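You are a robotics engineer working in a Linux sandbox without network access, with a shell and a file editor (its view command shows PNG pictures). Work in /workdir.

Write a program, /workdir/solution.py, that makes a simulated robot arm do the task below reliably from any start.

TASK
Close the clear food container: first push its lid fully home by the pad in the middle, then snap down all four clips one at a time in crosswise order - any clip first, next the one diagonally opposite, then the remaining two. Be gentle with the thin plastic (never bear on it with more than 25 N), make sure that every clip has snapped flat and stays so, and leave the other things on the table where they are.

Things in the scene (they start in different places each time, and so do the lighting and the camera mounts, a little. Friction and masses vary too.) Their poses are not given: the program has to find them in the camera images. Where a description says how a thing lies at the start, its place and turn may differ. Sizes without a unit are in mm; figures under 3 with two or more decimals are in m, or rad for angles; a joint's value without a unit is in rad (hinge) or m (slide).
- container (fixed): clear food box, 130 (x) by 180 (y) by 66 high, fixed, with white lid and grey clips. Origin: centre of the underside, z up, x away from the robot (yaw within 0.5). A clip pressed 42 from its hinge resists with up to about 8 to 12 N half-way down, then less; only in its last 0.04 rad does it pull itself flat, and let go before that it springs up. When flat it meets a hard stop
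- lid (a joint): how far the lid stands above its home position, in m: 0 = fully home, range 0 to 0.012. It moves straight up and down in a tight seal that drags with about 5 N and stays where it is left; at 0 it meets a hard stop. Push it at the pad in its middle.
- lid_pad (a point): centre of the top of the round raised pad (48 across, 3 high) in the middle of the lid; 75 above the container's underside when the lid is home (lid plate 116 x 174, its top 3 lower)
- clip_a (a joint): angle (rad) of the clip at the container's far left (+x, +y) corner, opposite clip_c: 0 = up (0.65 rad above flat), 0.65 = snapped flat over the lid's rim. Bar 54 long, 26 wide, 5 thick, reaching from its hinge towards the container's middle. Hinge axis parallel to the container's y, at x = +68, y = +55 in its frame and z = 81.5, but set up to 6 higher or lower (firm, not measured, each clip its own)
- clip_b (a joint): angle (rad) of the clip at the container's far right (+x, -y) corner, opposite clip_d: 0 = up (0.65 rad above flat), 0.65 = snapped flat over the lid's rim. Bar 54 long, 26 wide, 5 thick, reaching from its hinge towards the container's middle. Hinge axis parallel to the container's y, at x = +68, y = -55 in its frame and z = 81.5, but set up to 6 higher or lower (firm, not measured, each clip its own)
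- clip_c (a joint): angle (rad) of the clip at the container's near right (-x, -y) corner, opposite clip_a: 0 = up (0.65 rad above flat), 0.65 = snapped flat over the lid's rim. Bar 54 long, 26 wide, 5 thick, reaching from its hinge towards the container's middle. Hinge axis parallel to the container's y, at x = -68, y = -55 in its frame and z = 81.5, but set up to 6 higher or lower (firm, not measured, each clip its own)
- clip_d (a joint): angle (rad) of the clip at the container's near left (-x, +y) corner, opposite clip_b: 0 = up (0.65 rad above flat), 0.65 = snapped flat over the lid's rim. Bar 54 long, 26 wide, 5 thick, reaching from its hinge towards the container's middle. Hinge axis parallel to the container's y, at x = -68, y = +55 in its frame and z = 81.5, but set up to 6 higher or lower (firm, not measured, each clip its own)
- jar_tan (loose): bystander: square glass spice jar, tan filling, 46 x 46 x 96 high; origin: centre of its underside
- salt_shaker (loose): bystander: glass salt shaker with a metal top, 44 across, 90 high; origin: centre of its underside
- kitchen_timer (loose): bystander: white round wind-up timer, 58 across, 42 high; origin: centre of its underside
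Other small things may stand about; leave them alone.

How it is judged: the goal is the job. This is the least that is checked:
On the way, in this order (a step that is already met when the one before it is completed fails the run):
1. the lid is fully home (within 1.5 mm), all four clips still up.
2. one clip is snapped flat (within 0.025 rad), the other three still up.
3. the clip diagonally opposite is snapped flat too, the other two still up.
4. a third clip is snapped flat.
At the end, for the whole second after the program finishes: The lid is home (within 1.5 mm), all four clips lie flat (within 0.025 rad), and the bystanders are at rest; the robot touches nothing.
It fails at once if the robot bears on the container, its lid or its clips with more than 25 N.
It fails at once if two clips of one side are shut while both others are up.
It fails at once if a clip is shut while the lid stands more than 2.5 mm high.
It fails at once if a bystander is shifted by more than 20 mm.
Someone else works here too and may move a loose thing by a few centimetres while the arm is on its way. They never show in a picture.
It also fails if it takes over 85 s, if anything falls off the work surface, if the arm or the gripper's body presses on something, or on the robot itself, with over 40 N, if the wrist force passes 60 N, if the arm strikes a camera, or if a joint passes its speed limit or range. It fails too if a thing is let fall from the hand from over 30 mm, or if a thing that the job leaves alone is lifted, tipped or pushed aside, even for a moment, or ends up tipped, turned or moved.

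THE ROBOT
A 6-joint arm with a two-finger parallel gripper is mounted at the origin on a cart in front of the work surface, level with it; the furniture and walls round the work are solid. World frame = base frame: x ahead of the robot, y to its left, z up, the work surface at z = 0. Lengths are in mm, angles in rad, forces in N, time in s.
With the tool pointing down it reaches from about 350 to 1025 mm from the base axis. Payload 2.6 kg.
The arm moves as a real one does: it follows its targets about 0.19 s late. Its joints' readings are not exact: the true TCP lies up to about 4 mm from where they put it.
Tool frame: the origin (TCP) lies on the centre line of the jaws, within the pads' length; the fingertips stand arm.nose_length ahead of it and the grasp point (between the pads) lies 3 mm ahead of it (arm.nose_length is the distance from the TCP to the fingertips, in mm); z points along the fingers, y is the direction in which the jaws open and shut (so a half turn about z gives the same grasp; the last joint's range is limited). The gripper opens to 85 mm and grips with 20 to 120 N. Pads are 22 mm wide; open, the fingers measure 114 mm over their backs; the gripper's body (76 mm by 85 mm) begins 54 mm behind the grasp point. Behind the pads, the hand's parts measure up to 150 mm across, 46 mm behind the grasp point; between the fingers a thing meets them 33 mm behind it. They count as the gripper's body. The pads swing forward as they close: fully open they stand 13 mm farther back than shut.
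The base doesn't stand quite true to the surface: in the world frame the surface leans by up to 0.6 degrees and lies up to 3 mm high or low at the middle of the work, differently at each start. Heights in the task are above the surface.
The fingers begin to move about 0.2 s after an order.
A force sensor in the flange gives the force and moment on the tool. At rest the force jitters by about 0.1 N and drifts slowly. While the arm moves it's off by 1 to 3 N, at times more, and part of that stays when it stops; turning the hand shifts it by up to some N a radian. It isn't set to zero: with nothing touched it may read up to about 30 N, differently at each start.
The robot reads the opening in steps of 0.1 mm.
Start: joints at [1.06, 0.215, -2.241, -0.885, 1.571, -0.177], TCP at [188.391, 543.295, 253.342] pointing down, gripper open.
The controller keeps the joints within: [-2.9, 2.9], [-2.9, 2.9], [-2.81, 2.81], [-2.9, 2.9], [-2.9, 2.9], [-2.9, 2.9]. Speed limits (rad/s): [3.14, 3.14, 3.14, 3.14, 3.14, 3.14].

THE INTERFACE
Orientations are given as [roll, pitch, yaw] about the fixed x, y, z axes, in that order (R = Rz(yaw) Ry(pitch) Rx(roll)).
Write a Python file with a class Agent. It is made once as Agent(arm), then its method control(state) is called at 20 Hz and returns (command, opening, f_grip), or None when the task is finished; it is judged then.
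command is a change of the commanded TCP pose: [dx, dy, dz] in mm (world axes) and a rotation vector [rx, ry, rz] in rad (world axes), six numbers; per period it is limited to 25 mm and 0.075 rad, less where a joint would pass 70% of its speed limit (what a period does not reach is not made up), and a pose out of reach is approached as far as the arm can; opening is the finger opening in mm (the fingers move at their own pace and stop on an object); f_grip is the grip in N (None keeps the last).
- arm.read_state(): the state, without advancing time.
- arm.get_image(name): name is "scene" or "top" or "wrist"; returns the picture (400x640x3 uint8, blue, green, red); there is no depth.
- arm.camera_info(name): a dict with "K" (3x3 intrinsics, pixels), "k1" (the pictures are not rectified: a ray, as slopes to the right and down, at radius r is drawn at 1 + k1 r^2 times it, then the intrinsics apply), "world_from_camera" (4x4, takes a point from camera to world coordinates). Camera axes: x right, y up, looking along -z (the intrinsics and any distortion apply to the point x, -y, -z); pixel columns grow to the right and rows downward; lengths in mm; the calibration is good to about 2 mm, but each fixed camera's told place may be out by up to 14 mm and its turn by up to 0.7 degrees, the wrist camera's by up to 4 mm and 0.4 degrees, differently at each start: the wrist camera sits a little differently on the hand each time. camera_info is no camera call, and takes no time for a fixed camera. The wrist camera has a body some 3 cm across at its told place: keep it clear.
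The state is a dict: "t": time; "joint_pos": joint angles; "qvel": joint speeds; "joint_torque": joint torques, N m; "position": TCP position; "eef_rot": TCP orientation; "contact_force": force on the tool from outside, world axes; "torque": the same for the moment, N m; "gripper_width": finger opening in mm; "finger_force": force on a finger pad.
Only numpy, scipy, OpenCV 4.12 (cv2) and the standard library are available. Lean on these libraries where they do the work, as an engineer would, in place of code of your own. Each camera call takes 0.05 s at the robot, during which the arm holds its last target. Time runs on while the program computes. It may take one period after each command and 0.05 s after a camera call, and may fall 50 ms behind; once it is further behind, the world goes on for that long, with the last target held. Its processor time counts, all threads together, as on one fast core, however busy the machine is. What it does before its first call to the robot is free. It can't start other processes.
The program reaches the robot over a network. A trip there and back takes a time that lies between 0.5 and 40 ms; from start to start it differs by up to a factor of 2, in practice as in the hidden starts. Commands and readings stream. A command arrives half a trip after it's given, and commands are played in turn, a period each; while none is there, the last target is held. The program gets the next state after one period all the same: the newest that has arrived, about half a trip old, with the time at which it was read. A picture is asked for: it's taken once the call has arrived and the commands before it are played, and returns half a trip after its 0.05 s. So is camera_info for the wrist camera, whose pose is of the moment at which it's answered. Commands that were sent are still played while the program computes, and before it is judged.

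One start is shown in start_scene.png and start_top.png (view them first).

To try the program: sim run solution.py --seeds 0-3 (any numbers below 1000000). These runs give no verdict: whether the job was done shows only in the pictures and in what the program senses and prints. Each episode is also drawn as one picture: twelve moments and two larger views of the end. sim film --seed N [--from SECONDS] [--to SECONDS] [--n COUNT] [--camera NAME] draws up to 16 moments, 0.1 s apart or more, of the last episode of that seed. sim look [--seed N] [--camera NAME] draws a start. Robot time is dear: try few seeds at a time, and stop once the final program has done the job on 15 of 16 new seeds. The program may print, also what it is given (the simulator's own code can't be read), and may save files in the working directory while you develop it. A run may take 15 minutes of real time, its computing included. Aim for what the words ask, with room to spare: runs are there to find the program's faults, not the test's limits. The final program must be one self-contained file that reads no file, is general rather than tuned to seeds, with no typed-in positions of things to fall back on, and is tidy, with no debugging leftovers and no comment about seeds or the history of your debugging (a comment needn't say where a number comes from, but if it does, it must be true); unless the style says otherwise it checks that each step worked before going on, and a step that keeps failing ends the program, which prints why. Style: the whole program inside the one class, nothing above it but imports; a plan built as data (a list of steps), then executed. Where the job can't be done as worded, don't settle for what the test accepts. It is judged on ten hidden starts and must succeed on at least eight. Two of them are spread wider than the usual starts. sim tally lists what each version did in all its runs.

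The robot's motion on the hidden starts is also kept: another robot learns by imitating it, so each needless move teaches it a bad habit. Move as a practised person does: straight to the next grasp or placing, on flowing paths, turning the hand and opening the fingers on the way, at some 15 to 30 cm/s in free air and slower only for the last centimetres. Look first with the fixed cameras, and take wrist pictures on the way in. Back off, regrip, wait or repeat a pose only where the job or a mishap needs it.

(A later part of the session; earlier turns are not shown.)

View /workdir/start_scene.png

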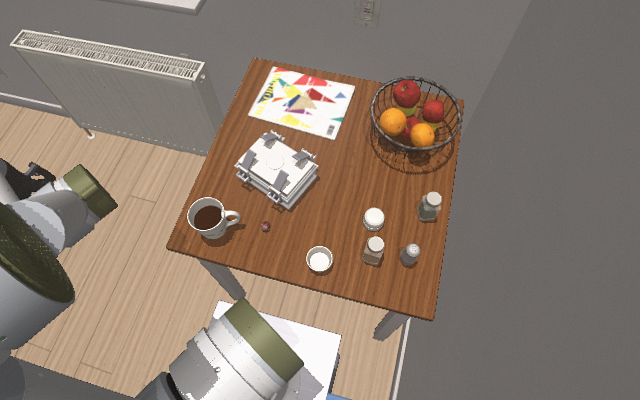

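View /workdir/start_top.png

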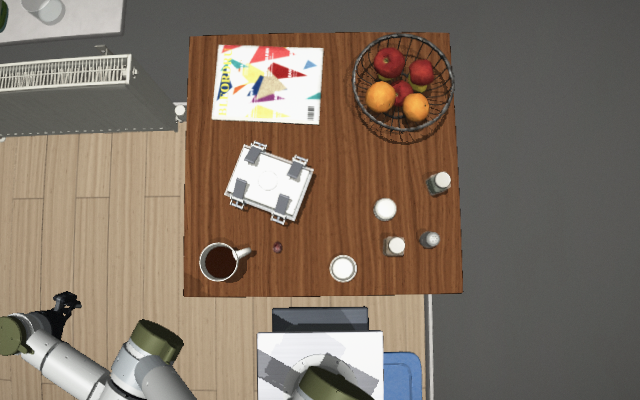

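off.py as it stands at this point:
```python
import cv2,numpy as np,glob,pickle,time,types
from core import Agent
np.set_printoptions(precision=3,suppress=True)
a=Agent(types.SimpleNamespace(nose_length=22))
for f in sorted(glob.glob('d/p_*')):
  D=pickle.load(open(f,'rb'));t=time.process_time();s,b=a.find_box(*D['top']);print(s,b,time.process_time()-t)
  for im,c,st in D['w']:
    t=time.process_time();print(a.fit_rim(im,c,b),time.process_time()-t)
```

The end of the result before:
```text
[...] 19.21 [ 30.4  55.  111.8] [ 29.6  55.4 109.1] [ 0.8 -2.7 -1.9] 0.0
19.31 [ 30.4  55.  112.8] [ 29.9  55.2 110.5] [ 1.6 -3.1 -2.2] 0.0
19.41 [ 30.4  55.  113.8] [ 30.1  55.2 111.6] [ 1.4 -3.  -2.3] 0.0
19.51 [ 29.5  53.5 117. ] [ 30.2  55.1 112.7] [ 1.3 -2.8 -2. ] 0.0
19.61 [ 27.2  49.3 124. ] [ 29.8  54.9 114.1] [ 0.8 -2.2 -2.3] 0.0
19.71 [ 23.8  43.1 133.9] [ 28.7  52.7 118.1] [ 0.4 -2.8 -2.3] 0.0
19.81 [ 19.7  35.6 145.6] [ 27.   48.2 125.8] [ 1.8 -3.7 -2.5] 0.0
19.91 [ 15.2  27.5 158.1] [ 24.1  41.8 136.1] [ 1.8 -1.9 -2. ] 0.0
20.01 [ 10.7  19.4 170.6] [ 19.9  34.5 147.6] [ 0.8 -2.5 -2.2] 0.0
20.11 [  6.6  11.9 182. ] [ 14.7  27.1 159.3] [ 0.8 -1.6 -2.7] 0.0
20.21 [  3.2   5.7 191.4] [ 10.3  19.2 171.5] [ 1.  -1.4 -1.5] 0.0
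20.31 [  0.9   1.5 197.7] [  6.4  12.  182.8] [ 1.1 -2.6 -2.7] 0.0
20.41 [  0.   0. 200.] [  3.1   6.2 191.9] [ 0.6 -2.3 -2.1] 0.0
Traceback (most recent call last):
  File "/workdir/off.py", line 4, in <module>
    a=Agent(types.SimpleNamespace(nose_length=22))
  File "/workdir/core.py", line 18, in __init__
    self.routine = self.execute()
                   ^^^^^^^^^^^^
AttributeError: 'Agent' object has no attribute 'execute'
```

```bash
cd /workdir; cat > solution.py <<'E'
import cv2
import numpy as np
from scipy.interpolate import BPoly
from scipy.optimize import least_squares


class Agent:
    """Closes the food container by pressing with the shut fingertips.

    A pose is [x, y, z, yaw]: of the fingertips (tool pointing down) or of the container's
    underside. Motions are generators that yield one command per control period.
    """

    class StepFailed(Exception):
        """A step did not have its intended effect."""

    DT = 0.05
    START_TCP = (188.391, 543.295, 253.342)    # the controller's first target
    START_YAW = 1.237
    GRIP = 60.0
    TRIES = 3

    # Container, in its own frame.
    RIM = (67.5, 92.0, 66.0)                   # half width, half length, height
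    PAD_Z = 75.0
    LID_TRAVEL = 12.0
    HINGE = (68.0, 55.0, 81.5)
    HINGE_PLAY = 7.0                           # setting range plus the table's lean
    CLIP_UP = 0.65
    LIP_ARM = 53.0                             # hinge to the rounded lip at the clip's tip
    LIP_RADIUS = 3.0
    CORNERS = {"a": (1, 1), "b": (1, -1), "c": (-1, -1), "d": (-1, 1)}

    # Motion.
    FREE_SPEED = 280.0
    ACCELERATION = 700.0
    LOOK_FROM = (-30.0, 35.0, 205.0)
    LOOK_SPEED = 90.0
    CLEAR_Z = 150.0
    LID_SPEED = 12.0
    CLIP_SPEED = 35.0
    CREEP_SPEED = 2.5                          # the hard stops are stiff and the arm reacts late
    RELEASE_SPEED = 60.0

    # Forces above the free-air reading.
    TOUCH_FORCE = 2.5
    LID_STOP_FORCE = 9.0
    CLIP_STOP_FORCE = 5.0
    JAM_FORCE = 18.0

    def __init__(self, arm):
        self.arm = arm
        self.plan = [
            ("find the container", self.find_container, ()),
            ("approach and look closely", self.approach, ()),
            ("push the lid home", self.push_lid, ()),
            *[(f"snap clip {name}", self.snap_clip, self.CORNERS[name]) for name in "acbd"],
            ("withdraw", self.withdraw, ()),
        ]
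        self.target = np.array([*self.START_TCP, self.START_YAW]) - [0, 0, arm.nose_length, 0]
        self.velocity = np.zeros(3)
        self.states = []
        self.box = None
        self.routine = self.execute()

    def control(self, state):
        self.states.append(state)
        return next(self.routine, None)

    def execute(self):
        for name, action, arguments in self.plan:
            for _ in range(self.TRIES):
                try:
                    yield from action(*arguments)
                    break
                except self.StepFailed as failure:
                    print(f"{name}: {failure}")
            else:
                print(f"Giving up: could not {name} in {self.TRIES} tries.")
                if self.box is not None:
                    yield from self.withdraw()
                return
        print("The lid is home and all four clips are snapped flat.")

    # ---- Steps ----

    def find_container(self):
        score, box = self.match_box(self.arm.get_image("top"), self.arm.camera_info("top"))
        if score < 0.55:
            yield self.command(self.target)
            raise self.StepFailed(f"nothing in the top picture looks like it (match {score:.2f})")
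        self.box = box

    def approach(self):
        mount = np.linalg.inv(self.hand_frame(self.arm.read_state())) @ self.arm.camera_info("wrist")["world_from_camera"]
        goal = self.world(*self.LOOK_FROM)
        bend = (self.target[:3] + 3 * goal) / 4
        bend[2] = self.target[2] + 15
        yield from self.sweep([bend, goal], self.LOOK_SPEED)
        yield from ()
E
cat > probe3.py <<'E'
E
cp core.py probe3.py; cat >> probe3.py <<'E'

    def execute(s):
        import pickle
        a=s.arm
        sc,b=s.find_box(a.get_image('top'),a.camera_info('top'));s.D['b0']=b
        P=lambda x,y,z:np.r_[s.place(b,x,y,z),b[3]]
        s.D['cam']=a.camera_info('wrist');s.D['st0']=a.read_state()
        yield from s.glide(P(-30,35,205),2.6,np.array([60,-80,-30,0.]))
        s0=a.read_state();im=a.get_image('wrist');s1=a.read_state();c=a.camera_info('wrist');s2=a.read_state()
        s.D['mv']=(im,c,s.state,s0,s1,s2)
        yield from s.glide(P(-25,25,200),.3)
        yield from s.glide(s.target,.8)
        s.D['w']=[(a.get_image('wrist'),a.camera_info('wrist'),a.read_state())]
        yield from s.glide(P(0,0,170),.6)
        yield from s.glide(s.target,.6)
        s.D['w']+=[(a.get_image('wrist'),a.camera_info('wrist'),a.read_state())]
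        s.D['log']=s.log;pickle.dump(s.D,open('d/q_%d_%d.pkl'%(b[0],b[1]),'wb'))
E
sim run probe3.py --seeds 0,1,4;python3 -c "
import cv2,numpy as np,glob,pickle
R=[]
for f in sorted(glob.glob('d/q_*')):
  D=pickle.load(open(f,'rb'));R.append(np.hstack([D['mv'][0]]+[w[0] for w in D['w']]))
  print([(s['t'],s['position'].round(1)) for s in D['mv'][2:]])
cv2.imwrite('m.png',np.vstack(R))"
```

View /workdir/m.png

```text
seed 0: ran (6.59 s)
  peaks (forces smoothed over 0.04 s; joint_speed as a share of its limit): {'wrist_N': 1.18, 'joint_speed': 0.24}
seed 1: ran (6.5 s)
  peaks (forces smoothed over 0.04 s; joint_speed as a share of its limit): {'wrist_N': 1.07, 'joint_speed': 0.22}
seed 4: ran (6.53 s)
  peaks (forces smoothed over 0.04 s; joint_speed as a share of its limit): {'wrist_N': 1.11, 'joint_speed': 0.2}
seed 0 drawn, picture: /workdir/pics/film_8_0.png
seed 1 drawn, picture: /workdir/pics/film_8_1.png
seed 4 drawn, picture: /workdir/pics/film_8_4.png
3 run
[(2.6667, array([465.2,  86.3, 234.7])), (2.6667, array([465.2,  86.3, 234.7])), (2.7333, array([471.3,  78.1, 232.9])), (2.7417, array([472.1,  77.1, 232.6]))]
[(2.675, array([518. , 113.6, 234.5])), (2.675, array([518. , 113.6, 234.5])), (2.7417, array([524.8, 105.6, 232.3])), (2.7583, array([526.3, 103.8, 231.7]))]
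[(2.6833, array([528.2,  39.3, 234.9])), (2.6833, array([528.2,  39.3, 234.9])), (2.7667, array([536.7,  28.2, 232.1])), (2.7833, array([538.2,  26.3, 231.5]))]
```

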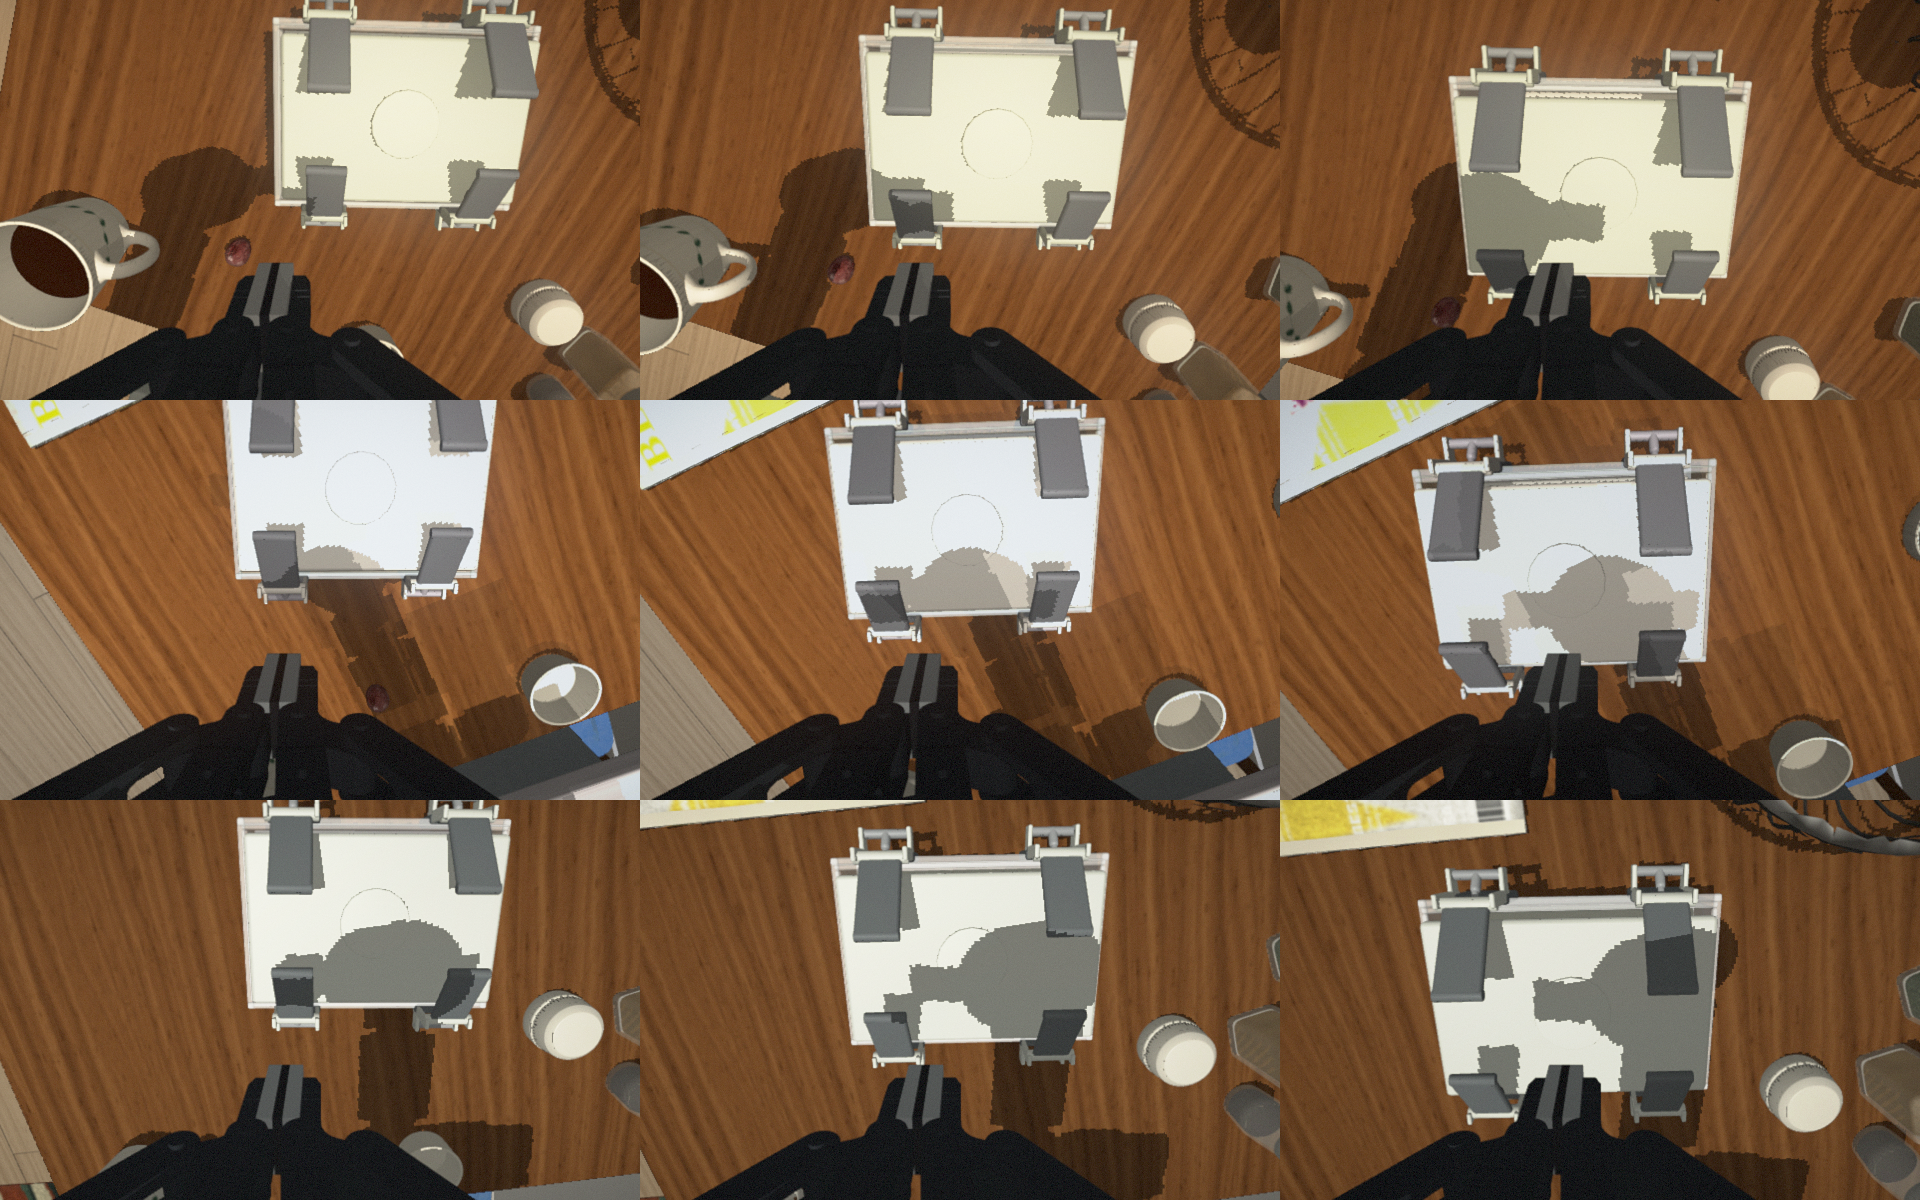

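```bash
cd /workdir; cat > solution.py <<'E'
import cv2
import numpy as np
from scipy.interpolate import BPoly
from scipy.optimize import least_squares
from scipy.spatial.transform import Rotation


class Agent:
    """Closes the food container by pressing with the shut fingertips.

    A pose is [x, y, z, yaw], either of the fingertips (tool pointing down) or of the container's
    underside. Steps and motions are generators that yield one command per control period.
    """

    class StepFailed(Exception):
        """A step did not have its intended effect."""

    DT = 0.05
    START_TCP = (188.391, 543.295, 253.342)    # the controller's first target
    START_YAW = 1.237
    GRIP = 60.0
    TRIES = 3

    # The container, in its own frame.
    RIM = (67.5, 92.0, 66.0)                   # half width, half length, height
    PAD_Z = 75.0
    LID_TRAVEL = 12.0
    HINGE = (68.0, 55.0, 81.5)
    HINGE_PLAY = 7.0                           # setting range plus the table's lean
    CLIP_UP = 0.65
    LIP_ARM = 53.0                             # from the hinge to the rounded lip at a clip's tip
    LIP_RADIUS = 3.0
    CORNERS = {"a": (1, 1), "b": (1, -1), "c": (-1, -1), "d": (-1, 1)}

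    # Motion.
    LOOK_Z = 200.0
    CLEAR_Z = 160.0
    ACCELERATION = 700.0
    FREE_SPEED = 280.0
    LOOK_SPEED = 90.0
    LID_SPEED = 12.0
    CLIP_SPEED = 35.0
    CREEP_SPEED = 2.5                          # the hard stops are stiff and the arm reacts late
    RELEASE_SPEED = 50.0

    # Forces, relative to the reading in free air.
    TOUCH_FORCE = 2.5
    LID_STOP_FORCE = 9.0
    CLIP_STOP_FORCE = 5.0
    JAM_FORCE = 17.0

    def __init__(self, arm):
        self.arm = arm
        self.plan = [
            ("find the container", self.find_container, ()),
            ("look at it closely", self.look_closely, ()),
            ("push the lid home", self.push_lid, ()),
            *[(f"snap clip {name}", self.snap_clip, self.CORNERS[name]) for name in "acbd"],
            ("withdraw", self.withdraw, ()),
        ]
        self.target = np.array([*self.START_TCP, self.START_YAW]) - [0, 0, arm.nose_length, 0]
        self.speed = 0.0
        self.states = []
        self.box = None
        self.routine = self.execute()

    def control(self, state):
        self.states.append(state)
        return next(self.routine, None)

    def execute(self):
        for name, action, arguments in self.plan:
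            for _ in range(self.TRIES):
                try:
                    yield from action(*arguments)
                    break
                except self.StepFailed as failure:
                    print(f"{name}: {failure}")
            else:
                print(f"Giving up: could not {name} in {self.TRIES} tries.")
                yield from self.withdraw()
                return
        print("The lid is home and all four clips are snapped flat.")

    # ---- Steps ----

    def find_container(self):
        score, box = self.match_box(self.arm.get_image("top"), self.arm.camera_info("top"))
        if score < 0.55:
            yield from self.hold(0.3)
            raise self.StepFailed(f"nothing in the top picture looks like it (match {score:.2f})")
        self.box = box

    def look_closely(self):
        """Swing in over the pad and take a wrist picture as the path bends downward."""
        camera = self.arm.camera_info("wrist")
        mount = np.linalg.inv(self.hand_frame(self.arm.read_state())) @ camera["world_from_camera"]
        goal = self.world(0, 0, self.LOOK_Z)
        above = goal + [0, 0, 45]
        yield from self.sweep([above, above, goal], self.LOOK_SPEED, self.box[3])
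        before = self.states[-1]
        image = self.arm.get_image("wrist")
        after = self.arm.read_state()
        camera = {**camera, "world_from_camera": self.hand_frame(after) @ mount}
        self.dbg = (image, camera, before, after, mount, self.box)
        support, box = self.fit_rim(image, camera)
        if support < 0.5:
            raise self.StepFailed(f"only {support:.0%} of the rim was found in the wrist picture")
        self.box = box

    def push_lid(self):
        start = self.PAD_Z + self.LID_TRAVEL + 8
        yield from self.sweep([self.target[:3] - [0, 0, 20], self.world(0, 0, self.CLEAR_Z),
                               self.world(0, 0, self.CLEAR_Z), self.world(0, 0, start)],
                              self.LID_SPEED, self.box[3])
        z, touched, zero = start, False, None
        for _ in range(5):
            z -= self.LID_SPEED * self.DT
            yield self.command(self.world(0, 0, z))
        zero = self.force(3)
        while (load := (self.force() - zero)[2]) < self.LID_STOP_FORCE:
            touched |= load > self.TOUCH_FORCE
            if z < self.PAD_Z - 14:
                raise self.StepFailed("no stop was felt")
            z -= (self.CREEP_SPEED if touched or z < self.PAD_Z + 4 else self.LID_SPEED) * self.DT
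            yield self.command(self.world(0, 0, z))
        print("lid", self.tip()[2])
        self.box[2] += self.tip()[2] - self.PAD_Z
        self.speed = self.RELEASE_SPEED

    def snap_clip(self, side, end):
        rise = self.LIP_ARM * np.sin(self.CLIP_UP)
        lowest = self.HINGE[2] + self.LIP_RADIUS - self.HINGE_PLAY
        start = lowest + 2 * self.HINGE_PLAY + rise + 6

        def path(z):
            height = np.clip(z - lowest, 0, rise)
            lip = self.HINGE[0] - np.sqrt(self.LIP_ARM ** 2 - height ** 2)
            run_in = max(z - lowest - rise, 0) * np.tan(self.CLIP_UP)
            return self.world(side * (lip + run_in + 0.07 * height - 4), end * self.HINGE[1], z)

        yield from self.sweep([self.overhead(), path(start + 25), path(start)], self.CLIP_SPEED)
        z, flat, zero = start, None, None
        for _ in range(3):
            z -= self.CLIP_SPEED * self.DT
            yield self.command(path(z))
        zero = self.force(3)
        while flat is None or z > flat + 5:
            load = self.force() - zero
            if flat is None and load[2] > self.TOUCH_FORCE:
                flat = self.tip()[2] - rise
            if np.linalg.norm(load) > self.JAM_FORCE or z < lowest + 5 or (flat is None and z < lowest + 15):
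                self.speed = self.RELEASE_SPEED
                raise self.StepFailed("jam or miss")
            z -= self.CLIP_SPEED * self.DT
            yield self.command(path(z))
        n = 0
        while n < 8 or (self.force() - zero)[2] < self.CLIP_STOP_FORCE + 2:
            n += 1
            if z < flat - 5:
                raise self.StepFailed("no stop")
            z -= self.CREEP_SPEED * self.DT
            yield self.command(path(z))
        print("clip", flat, self.tip()[2])
        self.speed = self.RELEASE_SPEED

    def withdraw(self):
        yield from self.sweep([self.target[:3] + [0, 0, 80]], 0.0)
        yield from self.hold(0.2)

    # ---- Motion ----

    def command(self, point, yaw=None):
        """The command that moves the fingertips' target to `point`, with the fingers shut."""
        pose = np.r_[point, self.target[3] if yaw is None else yaw]
        change, self.target = pose - self.target, pose
        self.speed = np.linalg.norm(change[:3]) / self.DT
        return np.r_[change[:3], 0, 0, change[3]], 0.0, self.GRIP

    def hold(self, seconds):
        for _ in range(round(seconds / self.DT)):
            yield self.command(self.target[:3])

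    def sweep(self, handles, end_speed, yaw=None):
        """Follow the Bezier curve from the present target through free air, turning to `yaw`."""
        curve = BPoly(np.array([self.target[:3], *handles])[:, None], [0, 1])
        u = np.linspace(0, 1, 200)
        points, tangent, bend = curve(u), curve(u, 1), curve(u, 2)
        gaps = np.linalg.norm(np.diff(points, axis=0), axis=1)
        length = np.r_[0, np.cumsum(gaps)]
        radius = np.linalg.norm(tangent, axis=1) ** 3 / (np.linalg.norm(np.cross(tangent, bend), axis=1) + 1e-6)
        limit = np.clip(np.sqrt(self.ACCELERATION * radius), self.CLIP_SPEED, self.FREE_SPEED)
        limit[[0, -1]] = self.speed, end_speed
        speed = np.sqrt((limit ** 2 + 2 * self.ACCELERATION * np.abs(length[:, None] - length)).min(axis=1))
        times = np.r_[0, np.cumsum(2 * gaps / (speed[1:] + speed[:-1]))]
        ticks = np.linspace(0, times[-1], int(np.ceil(times[-1] / self.DT)) + 1)[1:]
        first = self.target[3]
        turn = 0.0 if yaw is None else yaw - first
        for tick in ticks:
            share = (1 - np.cos(np.pi * tick / times[-1])) / 2
            yield self.command(curve(np.interp(tick, times, u)), first + turn * share)

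    def overhead(self):
        return np.r_[self.target[:2], self.box[2] + self.CLEAR_Z]

    # ---- Sensing and frames ----

    def force(self, count=1):
        return np.mean([state["contact_force"] for state in self.states[-count:]], axis=0)

    def tip(self):
        """The fingertips' measured place in the container's frame."""
        return self.to_local(self.box, self.states[-1]["position"] - [0, 0, self.arm.nose_length])

    def world(self, x, y, z):
        return self.to_world(self.box, x, y, z)

    @staticmethod
    def to_world(pose, x, y, z):
        c, s = np.cos(pose[3]), np.sin(pose[3])
        return pose[:3] + np.stack(np.broadcast_arrays(c * x - s * y, s * x + c * y, z), axis=-1)

    @staticmethod
    def to_local(pose, points):
        c, s = np.cos(pose[3]), np.sin(pose[3])
        return (points - pose[:3]) @ np.array([[c, -s, 0], [s, c, 0], [0, 0, 1]])

    @staticmethod
    def hand_frame(state):
        frame = np.eye(4)
        frame[:3, :3] = Rotation.from_euler("xyz", state["eef_rot"]).as_matrix()
        frame[:3, 3] = state["position"]
        return frame

    # ---- Vision ----

    @staticmethod
    def sample(image, camera, points):
        """The picture's colours at a grid of world points."""
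        frame, K = camera["world_from_camera"], camera["K"]
        local = (points - frame[:3, 3]) @ frame[:3, :3]
        slope = local[..., :2] * [1, -1] / -local[..., 2:]
        slope *= 1 + camera["k1"] * (slope ** 2).sum(axis=-1, keepdims=True)
        pixels = (slope * [K[0, 0], K[1, 1]] + K[:2, 2]).astype(np.float32)
        return cv2.remap(image, pixels, None, cv2.INTER_LINEAR, borderMode=cv2.BORDER_REPLICATE).astype(np.float32)

    def match_box(self, image, camera):
        """Search the arm's reach for a white lid with four grey clips: (match, pose)."""
        cell, half, height = 4.0, 30, 88.0
        xs, ys = np.arange(200, 1000, cell), np.arange(-440, 440, cell)
        view = self.sample(image, camera, self.to_world(np.zeros(4), xs[:, None], ys, height)).min(axis=2)
        span = np.arange(-half, half + 1) * cell
        patch = self.to_world(np.zeros(4), span[:, None], span, 0.0)
        matches = []
        for yaw in np.arange(-0.9, 0.91, 0.05):
            x, y, _ = np.abs(self.to_local(np.array([0, 0, 0, yaw]), patch)).transpose(2, 0, 1)
            model = ((x < self.RIM[0]) & (y < self.RIM[1])).astype(np.float32)
            model[(x > 25) & (x < self.HINGE[0]) & (np.abs(y - self.HINGE[1]) < 13)] = 0.3
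            _, score, _, (column, row) = cv2.minMaxLoc(cv2.matchTemplate(view, model, cv2.TM_CCOEFF_NORMED))
            matches.append((score, np.array([xs[row + half], ys[column + half], 0.0, yaw])))
        return max(matches, key=lambda match: match[0])

    def fit_rim(self, image, camera):
        """Refine the container's pose from its outline: (share of the outline found, pose)."""
        half_x, half_y, height = self.RIM

        def plastic(pose, x, y):
            """1 on colourless plastic, 0 on the brown table, in light and in shadow alike."""
            blue, _, red = self.sample(image, camera, self.to_world(pose, x, y, height)).transpose(2, 0, 1)
            return np.clip((0.38 - (red - blue) / (red + blue + 8)) / 0.2, 0, 1)

        # Slide the outline over the picture to take up the top camera's error.
        cell, reach = 2.0, 22
        xs, ys = np.arange(-40 - reach, 41 + reach) * cell, np.arange(-54 - reach, 55 + reach) * cell
        model = (np.abs(xs[reach:-reach, None]) < half_x) & (np.abs(ys[reach:-reach]) < half_y)
        match = cv2.matchTemplate(plastic(self.box, xs[:, None], ys), model.astype(np.float32), cv2.TM_CCOEFF_NORMED)
        column, row = cv2.minMaxLoc(match)[3]
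        guess = np.r_[self.world((row - reach) * cell, (column - reach) * cell, 0.0), self.box[3]]

        # Scan across the four edges, clear of the hinges, for the step from plastic to table.
        along = [-86, -83, *range(-27, 28, 4), 83, 86]
        edges = np.array([(s * half_x, y, s, 0) for s in (-1, 1) for y in along]
                         + [(x, s * half_y, 0, s) for s in (-1, 1) for x in range(-56, 57, 8)])
        spots, normals = edges[:, :2], edges[:, 2:]
        offsets, pitch = np.linspace(-8, 8, 33, retstep=True)
        scans = spots[:, None] + offsets[:, None] * normals[:, None]
        profiles = plastic(guess, scans[..., 0], scans[..., 1])
        seen = (profiles[:, :3].mean(axis=1) > 0.7) & (profiles[:, -3:].mean(axis=1) < 0.3)
        hits = spots + (offsets[0] + pitch * (profiles.sum(axis=1, keepdims=True) - 0.5)) * normals
        eye = camera["world_from_camera"][:3, 3]
        rays = self.to_world(guess, *hits[seen].T, height) - eye

        def misfit(pose):
            points = self.to_local(pose, eye + rays * (pose[2] + height - eye[2]) / rays[:, 2:])
            return np.r_[((points[:, :2] - spots[seen]) * normals[seen]).sum(axis=1), pose[2] / 8]

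        fit = least_squares(misfit, guess, loss="soft_l1", f_scale=0.7, x_scale=[1, 1, 3, 0.02])
        return np.sum(np.abs(fit.fun[:-1]) < 2) / len(edges), fit.x
E
cat > off.py <<'E'
import cv2,numpy as np,glob,pickle,time,types
from solution import Agent
np.set_printoptions(precision=3,suppress=True)
a=Agent(types.SimpleNamespace(nose_length=22))
for f in sorted(glob.glob('d/q_*')):
  D=pickle.load(open(f,'rb'));a.box=D['b0'];print(a.box)
  mount=np.linalg.inv(a.hand_frame(D['st0']))@D['cam']['world_from_camera']
  im,c,_,s0,s1,s2=D['mv']
  for s in s0,s1: print(' mv',s['t'],a.fit_rim(im,{**c,'world_from_camera':a.hand_frame(s)@mount}))
  for im,c,st in D['w']:
    t=time.process_time();print(a.fit_rim(im,c),time.process_time()-t)
E
python3 off.py
```

```text
[524.   44.    0.    0.4]
 mv 2.6667 (np.float64(0.9696969696969697), array([534.253,  38.554,   3.135,   0.392]))
 mv 2.7333 (np.float64(0.9393939393939394), array([540.152,  30.04 ,   1.551,   0.388]))
(np.float64(0.9393939393939394), array([536.222,  34.699,  -0.484,   0.384])) 0.005021221999999992
(np.float64(0.8939393939393939), array([537.324,  34.297,  -1.352,   0.383])) 0.004956991999999993
[548.    48.     0.    -0.45]
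 mv 2.675 (np.float64(0.4393939393939394), array([467.545,  90.551,  -1.999,  -0.411]))
 mv 2.7417 (np.float64(0.4393939393939394), array([541.74 ,  52.4  ,  -4.253,  -0.426]))
(np.float64(0.9242424242424242), array([564.353,  46.138,  -2.646,  -0.417])) 0.005122032000000054
(np.float64(0.8181818181818182), array([565.163,  45.662,  -2.21 ,  -0.42 ])) 0.005326402000000008
[572.   -24.     0.    -0.15]
 mv 2.6833 (np.float64(0.9848484848484849), array([566.446, -16.445,   3.79 ,  -0.125]))
 mv 2.7667 (np.float64(1.0), array([573.857, -28.174,   1.053,  -0.144]))
(np.float64(1.0), array([569.465, -20.407,   2.2  ,  -0.13 ])) 0.005164652000000158
(np.float64(0.803030303030303), array([570.817, -21.067,   3.189,  -0.132])) 0.005298621999999975
```

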